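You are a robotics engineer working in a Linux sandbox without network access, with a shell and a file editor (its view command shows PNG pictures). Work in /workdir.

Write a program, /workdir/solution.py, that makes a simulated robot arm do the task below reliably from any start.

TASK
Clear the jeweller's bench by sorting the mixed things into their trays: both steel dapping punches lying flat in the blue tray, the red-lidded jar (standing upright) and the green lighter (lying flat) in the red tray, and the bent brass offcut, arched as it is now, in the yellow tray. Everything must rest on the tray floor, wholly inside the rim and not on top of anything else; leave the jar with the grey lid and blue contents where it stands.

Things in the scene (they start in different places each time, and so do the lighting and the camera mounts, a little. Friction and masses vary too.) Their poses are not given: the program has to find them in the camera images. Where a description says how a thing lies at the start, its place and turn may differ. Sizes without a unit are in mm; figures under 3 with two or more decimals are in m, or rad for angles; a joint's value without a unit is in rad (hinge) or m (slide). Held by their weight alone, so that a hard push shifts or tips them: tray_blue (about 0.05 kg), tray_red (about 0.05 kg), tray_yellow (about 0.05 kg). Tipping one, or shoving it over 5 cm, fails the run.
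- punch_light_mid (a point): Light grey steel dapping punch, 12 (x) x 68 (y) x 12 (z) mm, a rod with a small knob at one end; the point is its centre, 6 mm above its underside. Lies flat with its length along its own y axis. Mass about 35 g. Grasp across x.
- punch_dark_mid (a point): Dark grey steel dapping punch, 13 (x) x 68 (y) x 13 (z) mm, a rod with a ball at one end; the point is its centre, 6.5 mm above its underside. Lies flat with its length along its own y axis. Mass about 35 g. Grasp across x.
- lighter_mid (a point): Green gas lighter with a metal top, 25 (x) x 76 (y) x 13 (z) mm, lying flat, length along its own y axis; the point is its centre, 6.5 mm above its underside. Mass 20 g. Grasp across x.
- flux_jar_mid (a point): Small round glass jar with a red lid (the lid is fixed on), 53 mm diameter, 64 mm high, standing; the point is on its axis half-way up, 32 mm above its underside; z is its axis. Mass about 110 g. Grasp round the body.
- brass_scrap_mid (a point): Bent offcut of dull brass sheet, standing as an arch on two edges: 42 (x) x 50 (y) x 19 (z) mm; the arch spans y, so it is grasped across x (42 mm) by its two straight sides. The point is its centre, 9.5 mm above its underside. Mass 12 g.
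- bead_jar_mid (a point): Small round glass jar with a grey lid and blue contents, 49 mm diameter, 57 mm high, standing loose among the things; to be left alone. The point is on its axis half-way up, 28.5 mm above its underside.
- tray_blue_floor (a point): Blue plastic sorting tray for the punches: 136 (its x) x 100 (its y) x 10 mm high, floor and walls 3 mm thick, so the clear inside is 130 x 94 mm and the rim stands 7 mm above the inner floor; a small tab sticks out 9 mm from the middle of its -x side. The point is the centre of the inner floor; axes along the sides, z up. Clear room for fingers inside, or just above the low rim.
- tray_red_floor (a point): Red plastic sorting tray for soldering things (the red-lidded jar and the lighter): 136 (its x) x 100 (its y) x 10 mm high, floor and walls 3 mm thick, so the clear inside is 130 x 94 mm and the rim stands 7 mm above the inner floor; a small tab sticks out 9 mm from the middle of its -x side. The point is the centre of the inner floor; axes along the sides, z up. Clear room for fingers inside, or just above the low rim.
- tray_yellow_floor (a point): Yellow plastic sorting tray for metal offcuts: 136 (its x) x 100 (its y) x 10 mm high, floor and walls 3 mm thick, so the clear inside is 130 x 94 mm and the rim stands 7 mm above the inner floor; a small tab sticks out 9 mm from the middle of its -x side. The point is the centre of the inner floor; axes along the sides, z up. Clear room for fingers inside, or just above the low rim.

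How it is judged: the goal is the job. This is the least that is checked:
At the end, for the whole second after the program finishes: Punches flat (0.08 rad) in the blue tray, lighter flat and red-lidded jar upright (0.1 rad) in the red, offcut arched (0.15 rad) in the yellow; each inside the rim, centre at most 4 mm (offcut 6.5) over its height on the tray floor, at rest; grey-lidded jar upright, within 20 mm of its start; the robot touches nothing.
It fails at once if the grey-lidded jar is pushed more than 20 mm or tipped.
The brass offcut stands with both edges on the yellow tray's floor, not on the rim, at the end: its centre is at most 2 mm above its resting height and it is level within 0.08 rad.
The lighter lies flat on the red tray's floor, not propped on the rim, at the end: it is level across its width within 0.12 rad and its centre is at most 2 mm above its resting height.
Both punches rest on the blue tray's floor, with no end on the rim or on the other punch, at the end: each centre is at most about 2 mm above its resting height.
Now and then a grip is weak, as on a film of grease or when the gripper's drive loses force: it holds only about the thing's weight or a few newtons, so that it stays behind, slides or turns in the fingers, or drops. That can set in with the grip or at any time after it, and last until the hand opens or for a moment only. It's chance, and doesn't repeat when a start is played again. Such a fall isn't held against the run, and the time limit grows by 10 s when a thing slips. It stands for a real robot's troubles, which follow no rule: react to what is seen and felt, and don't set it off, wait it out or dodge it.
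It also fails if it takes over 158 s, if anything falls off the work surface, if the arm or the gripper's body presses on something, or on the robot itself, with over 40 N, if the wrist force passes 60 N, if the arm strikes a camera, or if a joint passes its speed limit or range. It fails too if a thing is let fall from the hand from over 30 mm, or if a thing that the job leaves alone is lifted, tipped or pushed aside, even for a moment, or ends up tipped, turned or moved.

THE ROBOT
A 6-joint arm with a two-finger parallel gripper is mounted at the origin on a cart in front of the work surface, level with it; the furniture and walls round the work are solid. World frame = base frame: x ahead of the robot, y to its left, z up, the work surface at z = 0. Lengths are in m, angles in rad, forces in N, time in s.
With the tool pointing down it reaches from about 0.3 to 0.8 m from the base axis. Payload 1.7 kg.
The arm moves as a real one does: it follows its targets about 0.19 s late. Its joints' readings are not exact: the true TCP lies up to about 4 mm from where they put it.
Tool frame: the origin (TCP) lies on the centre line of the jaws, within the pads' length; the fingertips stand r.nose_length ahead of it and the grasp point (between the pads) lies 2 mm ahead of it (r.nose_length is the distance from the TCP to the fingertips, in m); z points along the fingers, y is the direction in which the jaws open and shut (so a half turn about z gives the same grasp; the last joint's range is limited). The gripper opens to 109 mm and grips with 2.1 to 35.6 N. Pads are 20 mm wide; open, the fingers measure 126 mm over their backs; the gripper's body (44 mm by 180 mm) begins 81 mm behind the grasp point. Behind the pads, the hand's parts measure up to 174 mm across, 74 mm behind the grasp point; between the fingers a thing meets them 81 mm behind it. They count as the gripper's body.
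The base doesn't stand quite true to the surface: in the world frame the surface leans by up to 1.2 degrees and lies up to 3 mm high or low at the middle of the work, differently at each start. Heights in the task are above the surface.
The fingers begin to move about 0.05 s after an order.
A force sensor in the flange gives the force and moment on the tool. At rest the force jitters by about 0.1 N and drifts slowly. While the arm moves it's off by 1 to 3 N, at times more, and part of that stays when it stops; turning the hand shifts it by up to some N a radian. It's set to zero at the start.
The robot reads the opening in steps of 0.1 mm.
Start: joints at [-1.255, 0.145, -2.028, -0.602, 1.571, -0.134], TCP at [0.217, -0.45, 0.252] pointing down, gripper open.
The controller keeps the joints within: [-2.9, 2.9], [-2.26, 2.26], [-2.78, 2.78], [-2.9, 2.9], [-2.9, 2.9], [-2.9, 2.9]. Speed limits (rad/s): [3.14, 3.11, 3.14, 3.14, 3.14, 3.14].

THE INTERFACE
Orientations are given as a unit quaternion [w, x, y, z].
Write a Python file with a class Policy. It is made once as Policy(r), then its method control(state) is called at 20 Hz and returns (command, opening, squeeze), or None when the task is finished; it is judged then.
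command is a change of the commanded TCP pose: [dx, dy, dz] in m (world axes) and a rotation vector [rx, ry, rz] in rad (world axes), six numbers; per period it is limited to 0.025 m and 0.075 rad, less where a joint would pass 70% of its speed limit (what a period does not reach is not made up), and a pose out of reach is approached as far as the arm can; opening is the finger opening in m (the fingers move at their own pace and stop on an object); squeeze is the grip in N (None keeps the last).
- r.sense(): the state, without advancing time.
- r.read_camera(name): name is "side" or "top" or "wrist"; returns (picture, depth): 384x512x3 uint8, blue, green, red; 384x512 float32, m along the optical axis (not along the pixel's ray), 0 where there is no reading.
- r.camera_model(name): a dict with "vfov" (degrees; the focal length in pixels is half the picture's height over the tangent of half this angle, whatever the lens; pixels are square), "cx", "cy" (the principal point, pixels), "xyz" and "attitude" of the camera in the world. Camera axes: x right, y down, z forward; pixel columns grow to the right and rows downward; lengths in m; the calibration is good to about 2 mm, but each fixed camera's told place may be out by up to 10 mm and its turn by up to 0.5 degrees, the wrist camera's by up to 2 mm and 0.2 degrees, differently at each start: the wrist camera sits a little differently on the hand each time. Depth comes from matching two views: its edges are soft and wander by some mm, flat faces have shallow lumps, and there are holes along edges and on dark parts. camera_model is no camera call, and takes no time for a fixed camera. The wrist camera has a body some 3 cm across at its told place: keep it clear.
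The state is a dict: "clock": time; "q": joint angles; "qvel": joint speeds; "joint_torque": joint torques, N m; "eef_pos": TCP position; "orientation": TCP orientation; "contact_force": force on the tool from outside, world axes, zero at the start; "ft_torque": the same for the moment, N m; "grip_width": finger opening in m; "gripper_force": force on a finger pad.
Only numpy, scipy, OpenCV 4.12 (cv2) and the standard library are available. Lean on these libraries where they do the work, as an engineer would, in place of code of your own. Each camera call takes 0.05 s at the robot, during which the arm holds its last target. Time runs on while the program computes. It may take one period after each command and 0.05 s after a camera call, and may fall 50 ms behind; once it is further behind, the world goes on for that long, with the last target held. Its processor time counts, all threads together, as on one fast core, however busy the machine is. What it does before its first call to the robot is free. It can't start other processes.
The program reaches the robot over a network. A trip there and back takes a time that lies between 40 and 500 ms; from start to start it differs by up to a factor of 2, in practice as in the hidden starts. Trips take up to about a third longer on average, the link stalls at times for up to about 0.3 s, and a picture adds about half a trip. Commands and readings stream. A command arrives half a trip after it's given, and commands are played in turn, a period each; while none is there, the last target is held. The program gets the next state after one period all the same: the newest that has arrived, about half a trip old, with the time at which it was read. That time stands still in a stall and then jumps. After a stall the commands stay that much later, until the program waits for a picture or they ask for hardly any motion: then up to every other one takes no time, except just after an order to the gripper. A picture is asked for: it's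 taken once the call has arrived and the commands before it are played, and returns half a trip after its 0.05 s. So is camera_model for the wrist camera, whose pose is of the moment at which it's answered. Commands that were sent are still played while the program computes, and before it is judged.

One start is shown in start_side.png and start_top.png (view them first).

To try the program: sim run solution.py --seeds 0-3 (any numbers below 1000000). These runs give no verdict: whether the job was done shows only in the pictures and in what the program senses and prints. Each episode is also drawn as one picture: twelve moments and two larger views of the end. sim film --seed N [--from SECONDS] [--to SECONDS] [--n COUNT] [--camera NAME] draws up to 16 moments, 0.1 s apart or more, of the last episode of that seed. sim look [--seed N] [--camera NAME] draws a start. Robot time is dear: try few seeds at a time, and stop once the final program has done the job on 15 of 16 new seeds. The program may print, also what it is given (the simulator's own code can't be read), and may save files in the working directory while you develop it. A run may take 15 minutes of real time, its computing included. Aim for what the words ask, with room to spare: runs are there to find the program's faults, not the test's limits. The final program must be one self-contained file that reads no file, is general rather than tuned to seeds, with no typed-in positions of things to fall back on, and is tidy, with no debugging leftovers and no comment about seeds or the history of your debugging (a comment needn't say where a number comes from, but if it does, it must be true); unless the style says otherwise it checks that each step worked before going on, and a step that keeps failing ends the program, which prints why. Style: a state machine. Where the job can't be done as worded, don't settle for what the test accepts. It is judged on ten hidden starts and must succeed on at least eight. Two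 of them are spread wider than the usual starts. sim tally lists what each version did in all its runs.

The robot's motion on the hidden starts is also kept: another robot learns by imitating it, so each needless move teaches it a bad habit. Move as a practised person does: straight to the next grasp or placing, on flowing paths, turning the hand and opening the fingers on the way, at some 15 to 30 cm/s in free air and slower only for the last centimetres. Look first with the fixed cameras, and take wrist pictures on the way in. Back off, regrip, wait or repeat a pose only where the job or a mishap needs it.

View /workdir/start_side.png

View /workdir/start_top.png

```bash
cd /workdir; ls -la; sim --help; sim run --help; sim look --help; nproc; python3 -c "import numpy,scipy,cv2,sys;print(sys.version,numpy.__version__,scipy.__version__)"
```

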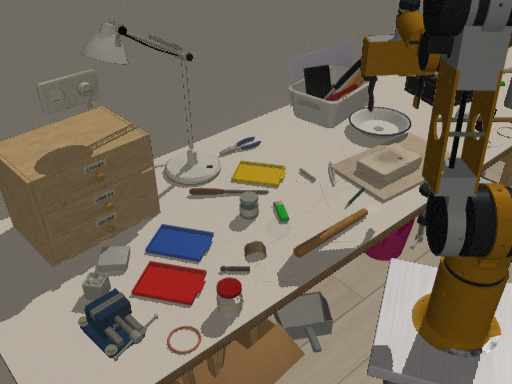

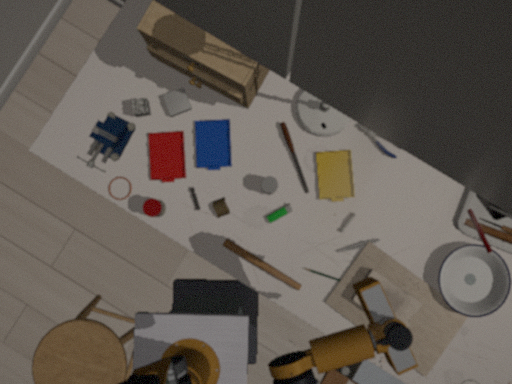

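```text
total 660
drwxr-xr-x  3 agent agent   4096 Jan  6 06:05 .
drwxr-xr-x 23 root  root    4096 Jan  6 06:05 ..
drwxr-xr-x  2 agent agent   4096 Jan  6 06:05 pics
-rw-r--r--  1 agent agent 323793 Jan  1  1970 start_side.png
-rw-r--r--  1 agent agent 332728 Jan  1  1970 start_top.png
usage: sim [-h] {run,look,film,tally} ...

positional arguments:
  {run,look,film,tally}

options:
  -h, --help            show this help message and exit
usage: sim run [-h] [--seeds SEEDS] [--film] program

positional arguments:
  program

options:
  -h, --help     show this help message and exit
  --seeds SEEDS
  --film
usage: sim look [-h] [--seed SEED] [--camera CAMERA]

options:
  -h, --help       show this help message and exit
  --seed SEED
  --camera CAMERA
4
3.13.15 (main, Aug  5 2026, 12:25:43) [GCC 15.3.0] 2.3.5 1.16.1
```

```bash
cd /workdir; for s in 1 2 3 4 5 6; do sim look --seed $s --camera top; done; sim look --seed 1 --camera wrist; ls pics; sim tally
```

```text
picture: /workdir/pics/look_1.png
picture: /workdir/pics/look_2.png
picture: /workdir/pics/look_3.png
picture: /workdir/pics/look_4.png
picture: /workdir/pics/look_5.png
picture: /workdir/pics/look_6.png
picture: /workdir/pics/look_7.png
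look_1.png
look_2.png
look_3.png
look_4.png
look_5.png
look_6.png
look_7.png
no runs yet
```

```bash
cd /workdir; python3 -c "
import cv2,numpy as np
im=[cv2.imread(f'pics/look_{i}.png') for i in range(1,8)]
print([i.shape for i in im])
cv2.imwrite('m.png',np.vstack([np.hstack(im[0:3]),np.hstack(im[3:6])]))"
```

View /workdir/m.png

View /workdir/pics/look_7.png

```text
[(384, 512, 3), (384, 512, 3), (384, 512, 3), (384, 512, 3), (384, 512, 3), (384, 512, 3), (384, 512, 3)]
```

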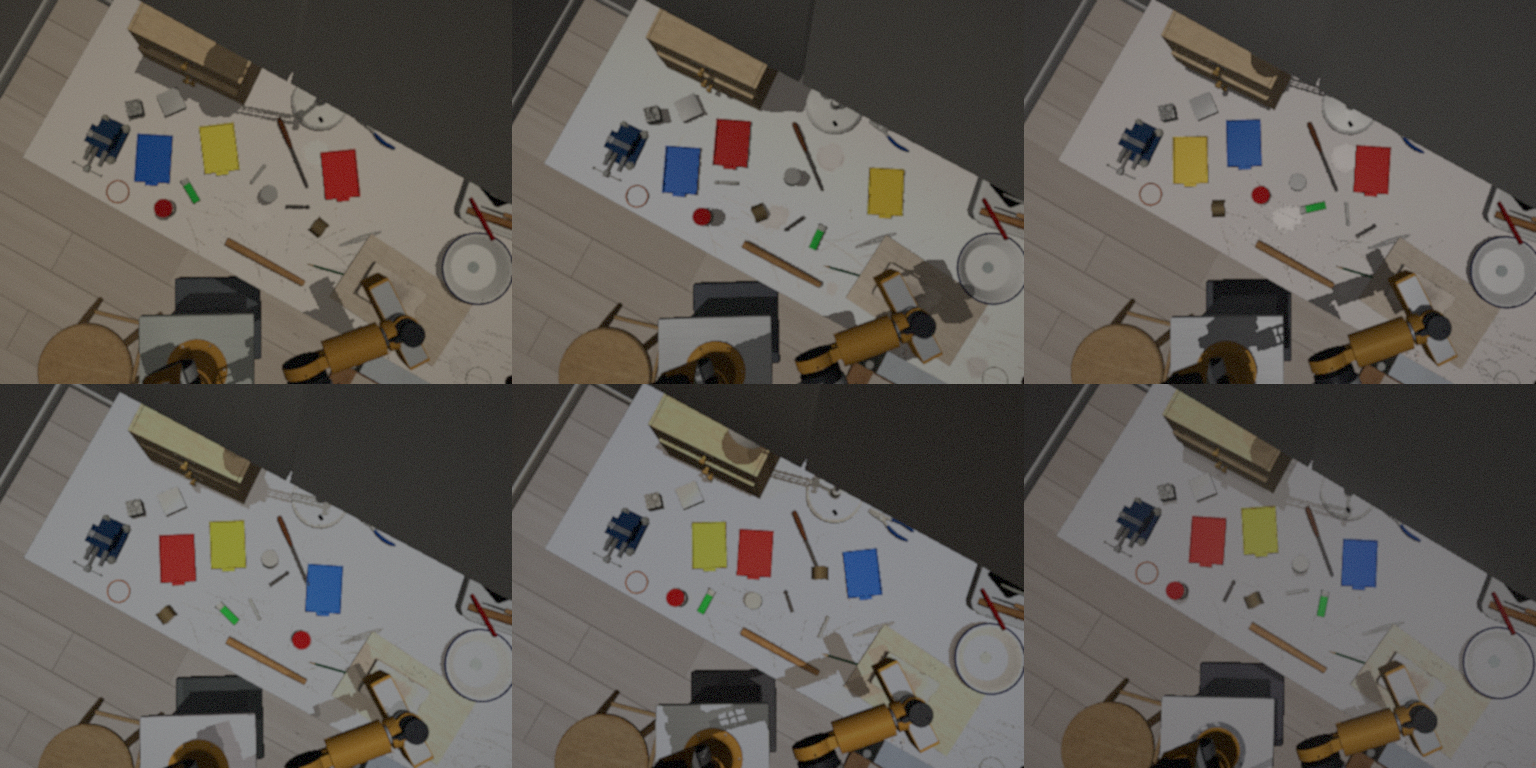

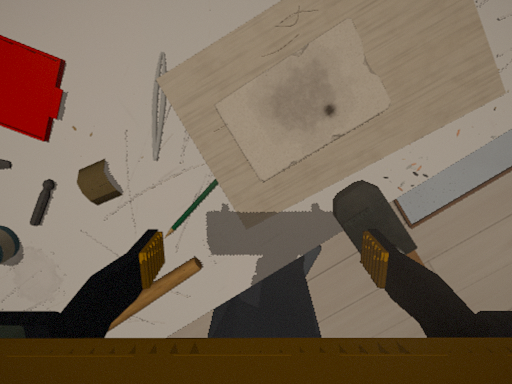

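```bash
cd /workdir; mkdir -p data; cat > probe.py <<'E'
import numpy as np, pickle, time, os
class Policy:
    def __init__(s, r):
        s.r=r
        d={'nose':r.nose_length,'s0':r.sense()}
        print([a for a in dir(r) if not a.startswith('_')], r.nose_length)
        for n in ('top','side','wrist'):
            d[n]=r.read_camera(n); d[n+'_m']=r.camera_model(n); print(n,d[n+'_m'], r.sense()['clock'])
        d['top2']=r.read_camera('top')
        print(d['s0'])
        pickle.dump(d,open('/workdir/data/start_%d.pkl'%int(time.time()*1000),'wb'))
    def control(s, st):
        return None
E
sim run probe.py --seeds 0-1; ls data
```

```text
seed 0: ran (2.16 s)
  peaks (forces smoothed over 0.04 s; joint_speed as a share of its limit): {'wrist_N': 0.06, 'joint_speed': 0.0}
  printed:
    ['MotionError', 'camera_model', 'nose_length', 'read_camera', 'sense'] 0.014
    top {'vfov': 43.321632641315354, 'cx': 265.1858551225694, 'cy': 193.00713297041227, 'xyz': array([ 0.42925995, -0.18873571,  1.37024522]), 'attitude': array([ 0.02667299, -0.70654601,  0.70688928, -0.01971868])} 0.1417
    side {'vfov': 39.88304993780312, 'cx': 255.56402780405355, 'cy': 194.70284332777237, 'xyz': array([0.11336316, 0.80969836, 0.82453888]), 'attitude': array([ 0.08514267, -0.15170679,  0.87623233, -0.44939145])} 0.375
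    wrist {'vfov': 62.54263679569352, 'cx': 256.06877639099764, 'cy': 193.20035601052788, 'xyz': array([ 0.25298796, -0.51331997,  0.40027514]), 'attitude': array([-0.02892572, -0.22133339,  0.96651935,  0.12655113])} 0.625
    {'clock': 0.0, 'q': array([-1.25500057,  0.14559259, -2.02911527, -0.6019269 ,  1.57080331,
           -0.13400917]), 'qvel': array([ 1.99728513e-04, -2.34910306e-04, -6.80537831e-04, -6.44322088e-04,
           -5.88595057e-04, -8.72946843e-05]), 'joint_torque': array([-9.39894153e-02, -2.40621313e+01,  1.30440580e+01, -3.19541662e+00,
           -7.84043491e-03,  7.93038218e-03]), 'eef_pos': array([ 0.21727728, -0.44985029,  0.25166454]), 'orientation': array([-6.37770851e-04,  8.46991280e-01, -5.31605857e-01, -7.60230748e-04]), 'contact_force': array([0., 0., 0.]), 'ft_torque': array([-3.15423371e-05, -4.43810760e-04,  2.68465744e-04]), 'gripper_force': 0.0, 'grip_width': 0.10877200000000001}
seed 1: ran (1.97 s)
  peaks (forces smoothed over 0.04 s; joint_speed as a share of its limit): {'wrist_N': 0.07, 'joint_speed': 0.0}
  printed:
    ['MotionError', 'camera_model', 'nose_length', 'read_camera', 'sense'] 0.014
    top {'vfov': 43.321632641315354, 'cx': 265.1858551225694, 'cy': 193.00713297041227, 'xyz': array([ 0.44613978, -0.18117384,  1.36076415]), 'attitude': array([ 0.0072093 , -0.70028659,  0.71374652, -0.01061268])} 0.1167
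    side {'vfov': 39.88304993780312, 'cx': 255.56402780405355, 'cy': 194.70284332777237, 'xyz': array([0.14463612, 0.82430703, 0.83902065]), 'attitude': array([ 0.0693722 , -0.14910124,  0.8786889 , -0.44817645])} 0.2667
    wrist {'vfov': 62.54263679569352, 'cx': 256.06877639099764, 'cy': 193.20035601052788, 'xyz': array([ 0.25300699, -0.51340099,  0.39992862]), 'attitude': array([-0.02895818, -0.22132372,  0.96648112,  0.12685217])} 0.4917
    {'clock': 0.0, 'q': array([-1.25500673,  0.14560234, -2.02911439, -0.60193131,  1.57079262,
           -0.13399784]), 'qvel': array([-0.0003457 ,  0.00018132, -0.00109067, -0.0003632 ,  0.00136215,
            0.00051326]), 'joint_torque': array([ 2.85285960e-01, -2.42900120e+01,  1.29989128e+01, -3.18718194e+00,
            2.93157950e-02,  1.85086735e-02]), 'eef_pos': array([ 0.2172727 , -0.44985335,  0.251661  ]), 'orientation': array([-6.35086719e-04,  8.46986630e-01, -5.31613261e-01, -7.65366050e-04]), 'contact_force': array([0., 0., 0.]), 'ft_torque': array([0.00514402, 0.00342915, 0.00193832]), 'gripper_force': 0.0, 'grip_width': 0.10877200000000001}
2 run
start_1799215661674.pkl
start_1799215664025.pkl
```

```bash
cd /workdir; cat > util.py <<'E'
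import numpy as np, cv2, pickle, glob
from scipy.spatial.transform import Rotation as Rot
def Rq(q): return Rot.from_quat([q[1],q[2],q[3],q[0]]).as_matrix()
def cloud(depth,m):
    f=192/np.tan(np.radians(m['vfov'])/2)
    u,v=np.meshgrid(np.arange(512),np.arange(384))
    P=np.stack([(u-m['cx'])/f*depth,(v-m['cy'])/f*depth,depth],-1)
    return P@Rq(m['attitude']).T+m['xyz']
def hvis(z,valid,lo=-.01,hi=.04):
    c=cv2.applyColorMap((np.clip((z-lo)/(hi-lo),0,1)*255).astype(np.uint8),cv2.COLORMAP_TURBO); c[~valid]=0; return c
E
python3 -c "
from util import *
d=pickle.load(open(sorted(glob.glob('data/start*'))[1],'rb'))
rows=[]
for n in ('top','side','wrist'):
    im,dp=d[n];P=cloud(dp,d[n+'_m'])
    rows.append(np.hstack([im,hvis(P[...,2],dp>0,-.02,.04)]))
cv2.imwrite('m.png',cv2.resize(np.vstack(rows),None,fx=1.5,fy=1.5))
s=d['s0'];R=Rq(s['orientation']);m=d['wrist_m']
print(R.T@(m['xyz']-s['eef_pos']),R.T@Rq(m['attitude']),R)
"
```

View /workdir/m.png

```text
[ 0.07239083 -0.00460309 -0.14875195] [[ 4.18959219e-04 -9.66800358e-01 -2.55532567e-01]
 [ 9.99999898e-01  3.62255225e-04  2.68970394e-04]
 [-1.67472666e-04 -2.55532654e-01  9.66800411e-01]] [[ 4.34789269e-01 -9.00532020e-01 -6.09732188e-04]
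 [-9.00530081e-01 -4.34789612e-01  1.88865894e-03]
 [-1.96590307e-03 -2.72086461e-04 -9.99998031e-01]]
```

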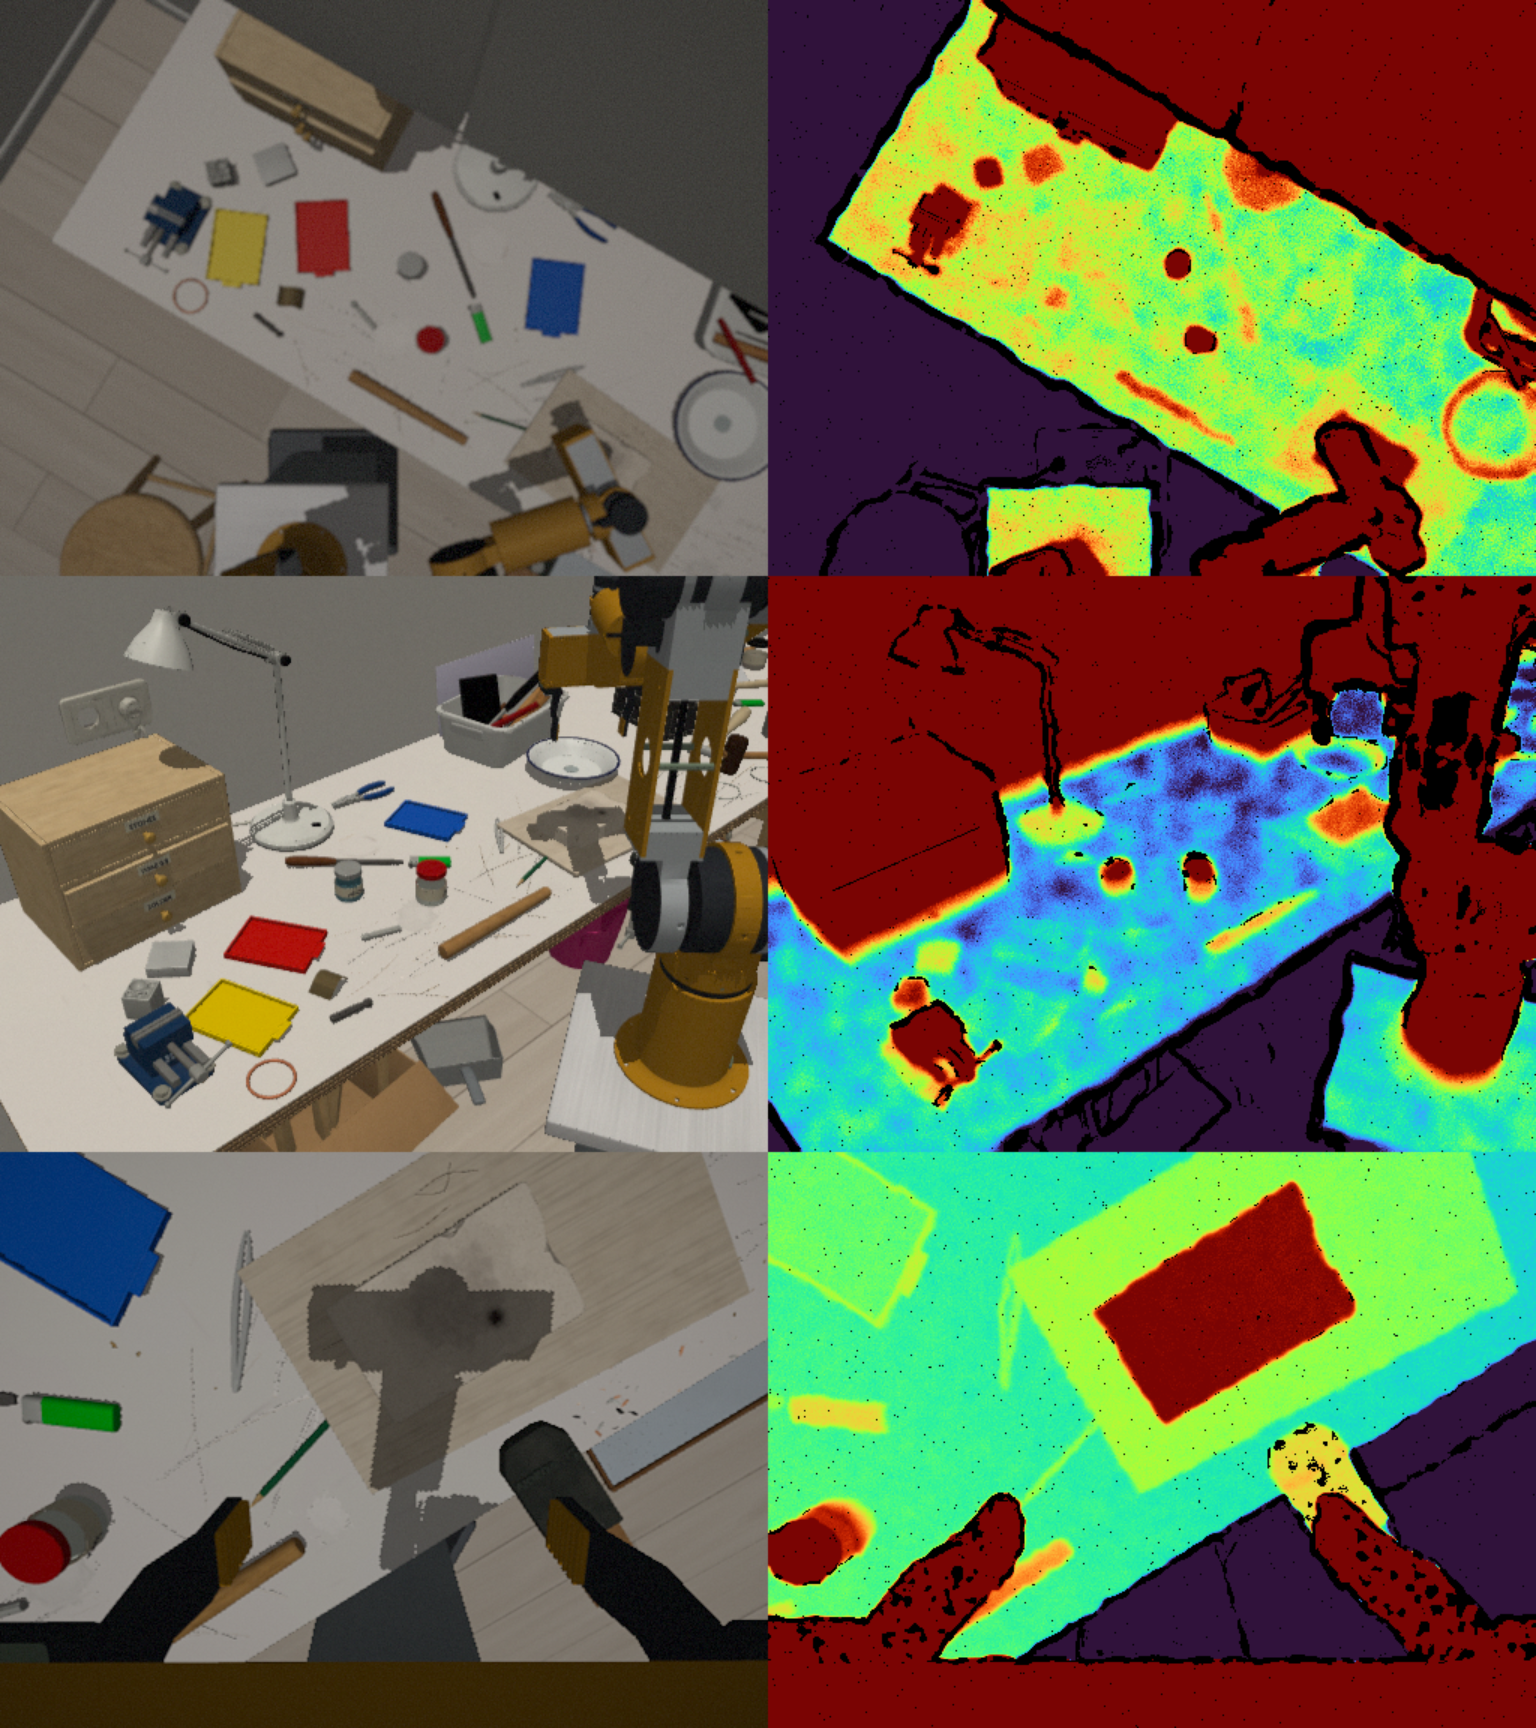

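```bash
cd /workdir; cat > v1.py <<'E'
from util import *
d=pickle.load(open(sorted(glob.glob('data/start*'))[1],'rb'))
print(d['top_m']['xyz'])
res=.002
def grid(P): return ((1.0-P[...,0])/res).astype(int),((0.5-P[...,1])/res).astype(int)
H=np.full((500,650),-1.,np.float32);C=np.zeros((500,650,3),np.uint8)
for n in('top','side'):
    im,dp=d[n];P=cloud(dp,d[n+'_m']);i,j=grid(P);ok=(dp>0)&(i>=0)&(i<500)&(j>=0)&(j<650)
    np.maximum.at(H,(i[ok],j[ok]),P[...,2][ok])
H=cv2.dilate(H,np.ones((2,2)))
c=hvis(H,H>-.1,0,.6)
c=cv2.resize(c,None,fx=2,fy=2,interpolation=0)
for x in np.arange(0,1.01,.1): cv2.line(c,(0,int((1-x)*1000)),(1300,int((1-x)*1000)),(200,200,200));cv2.putText(c,'%.1f'%x,(0,int((1-x)*1000)),0,.5,(255,255,255))
for y in np.arange(-.8,.51,.1): cv2.line(c,(int((.5-y)*1000),0),(int((.5-y)*1000),1000),(200,200,200));cv2.putText(c,'%.1f'%y,(int((.5-y)*1000),20),0,.5,(255,255,255))
cv2.imwrite('m.png',c)
im,dp=d['top'];P=cloud(dp,d['top_m'])
for u,v in [(160,165),(215,158),(370,198),(274,177),(287,226),(178,216),(115,140),(148,114),(230,70)]: print(u,v,P[v,u].round(3))
E
python3 v1.py
```

View /workdir/m.png

```text
[ 0.42925995 -0.18873571  1.37024522]
160 165 [0.598 0.122 0.016]
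215 158 [ 0.619 -0.033  0.007]
370 198 [ 0.504 -0.47   0.009]
274 177 [ 0.559 -0.2    0.064]
287 226 [ 0.426 -0.234  0.079]
178 216 [0.454 0.068 0.022]
115 140 [0.656 0.225 0.094]
148 114 [0.735 0.149 0.053]
230 70 [ 0.797 -0.094  0.241]
```

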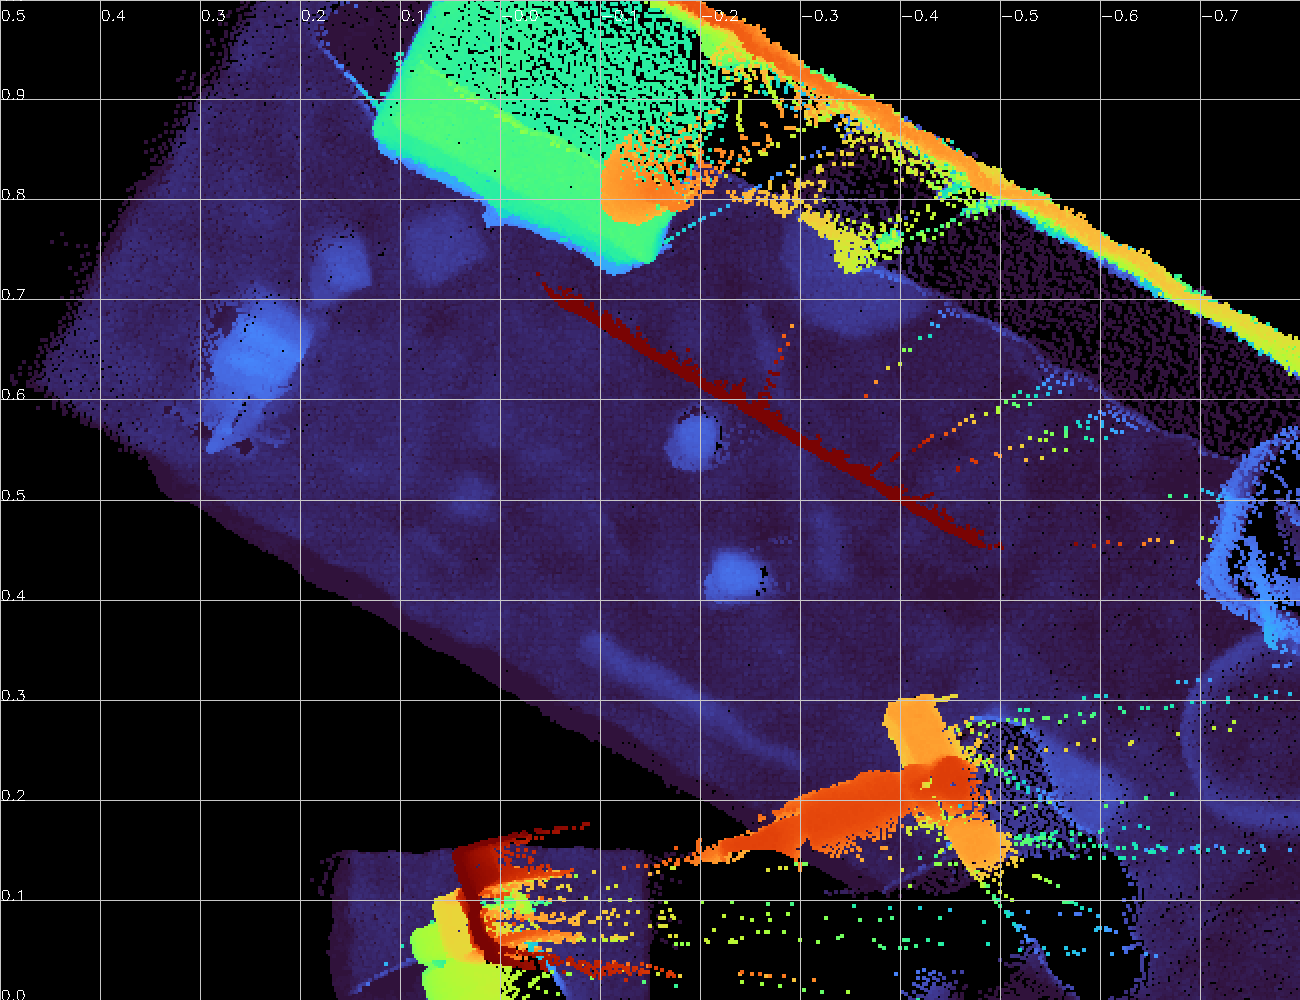

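```bash
cd /workdir; cat > v1.py <<'E'
from util import *
d=pickle.load(open(sorted(glob.glob('data/start*'))[1],'rb'))
im,dp=d['top'];P=cloud(dp,d['top_m'])
for v in range(0,125,8): print(v,P[v,350].round(3),P[v,450].round(3))
im,dp=d['side'];P=cloud(dp,d['side_m'])
for u,v in [(110,35),(105,50),(190,55),(190,120),(140,30),(300,10),(400,10)]: print(u,v,P[v,u].round(3))
E
python3 v1.py
cat > probe2.py <<'E'
import numpy as np, pickle, time
from scipy.spatial.transform import Rotation as Rot
def Rq(q): return Rot.from_quat([q[1],q[2],q[3],q[0]])
def down(y): return Rot.from_euler('z',y)*Rot.from_euler('x',np.pi)
class Policy:
    def __init__(s, r):
        s.r=r; s.d={'s0':r.sense(),'log':[],'pics':[]}
        for n in ('top','side','wrist'):
            s.d[n]=r.read_camera(n); s.d[n+'_m']=r.camera_model(n)
        s.p=s.d['s0']['eef_pos'].copy(); s.R=Rq(s.d['s0']['orientation']); s.o=.109
        s.g=s.run()
    def move(s,p,yaw,T):
        p0=s.p.copy();R0=s.R;rv=(down(yaw)*R0.inv()).as_rotvec();n=int(T*20);a0=0
        for k in range(1,n+1):
            t=k/n;a=t*t*(3-2*t);dp=(np.array(p)-p0)*(a-a0);dr=rv*(a-a0);a0=a
            s.p+=dp;s.R=Rot.from_rotvec(dr)*s.R
            yield np.r_[dp,dr]
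    def wait(s,n):
        for _ in range(n): yield np.zeros(6)
    def pic(s):
        a=s.r.sense();im=s.r.read_camera('wrist');b=s.r.sense();m=s.r.camera_model('wrist');c=s.r.sense()
        s.d['pics'].append((im,m,a,b,c,s.p.copy()));print(len(s.d['log'])*.05,a['clock'],b['clock'],c['clock'],(c['eef_pos']-s.p).round(4))
    def run(s):
        for p,y,o in [((.42,-.33,.2),-.6,.109),((.45,-.1,.2),0,.07),((.5,.05,.12),0,.04),((.47,-.1,.11),1.2,.025),((.45,-.25,.11),-.5,.0)]:
            s.o=o
            yield from s.move(p,y,1.3); yield from s.wait(6); s.pic()
    def control(s, st):
        s.d['log'].append((st,s.p.copy(),s.o))
        try: c=next(s.g)
        except StopIteration:
            pickle.dump(s.d,open('/workdir/data/survey_%d.pkl'%int(time.time()*1000),'wb')); return None
        return c,s.o,10
E
sim run probe2.py --seeds 2-3
```

```text
0 [ 0.593 -0.247  1.026] [ 0.565 -0.298  1.085]
8 [ 0.592 -0.249  1.017] [ 0.562 -0.299  1.081]
16 [ 0.59  -0.251  1.006] [ 0.561 -0.302  1.072]
24 [ 0.59  -0.253  0.992] [ 0.558 -0.304  1.067]
32 [ 0.588 -0.255  0.981] [ 0.557 -0.308  1.056]
40 [ 0.585 -0.256  0.971] [ 0.554 -0.311  1.049]
48 [ 0.582 -0.258  0.959] [ 0.552 -0.315  1.039]
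56 [ 0.582 -0.261  0.941] [ 0.551 -0.319  1.028]
64 [ 0.581 -0.264  0.923] [ 0.548 -0.322  1.019]
72 [ 0.578 -0.267  0.906] [ 0.545 -0.326  1.009]
80 [ 0.576 -0.27   0.887] [ 0.542 -0.329  0.998]
88 [ 0.574 -0.274  0.863] [ 0.539 -0.334  0.986]
96 [ 0.572 -0.278  0.839] [ 0.537 -0.34   0.969]
104 [ 0.571 -0.283  0.808] [ 0.534 -0.345  0.954]
112 [ 0.429 -0.189  1.37 ] [ 0.529 -0.349  0.944]
120 [ 0.429 -0.189  1.37 ] [ 0.526 -0.356  0.926]
110 35 [ 0.804 -0.148  0.443]
105 50 [ 0.796 -0.11   0.423]
190 55 [ 0.763 -0.433  0.3  ]
190 120 [0.113 0.81  0.825]
140 30 [ 0.877 -0.382  0.372]
300 10 [ 0.588 -0.898  0.305]
400 10 [ 0.224 -0.407  0.475]
seed 2: ran (11.54 s)
  peaks (forces smoothed over 0.04 s; joint_speed as a share of its limit): {'wrist_N': 0.66, 'joint_speed': 0.53}
  printed:
    1.6500000000000001 2.3 2.5 2.5917 [-0.0004 -0.0007  0.001 ]
    3.25 4.1833 4.4083 4.5 [ 0.0001 -0.0009  0.0007]
    4.8500000000000005 6.0917 6.3083 6.4 [ 0.0001 -0.0006  0.0012]
    6.45 8.0 8.2 8.2917 [ 0.0009 -0.      0.0013]
    8.05 9.8917 10.0833 10.2 [0.0001 0.     0.0009]
seed 3: ran (11.49 s)
  peaks (forces smoothed over 0.04 s; joint_speed as a share of its limit): {'wrist_N': 0.67, 'joint_speed': 0.53}
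  printed:
    1.6500000000000001 2.2167 2.4417 2.525 [-0.0003 -0.0007  0.0011]
    3.25 4.125 4.3333 4.4333 [ 0.0001 -0.0009  0.0008]
    4.8500000000000005 6.0333 6.2333 6.325 [ 0.0001 -0.0006  0.0012]
    6.45 7.9333 8.1417 8.2417 [0.0011 0.0001 0.0014]
    8.05 9.8417 10.05 10.15 [0.0001 0.     0.0009]
seed 2 drawn, picture: /workdir/pics/film_4_2.png
seed 3 drawn, picture: /workdir/pics/film_4_3.png
2 run
```

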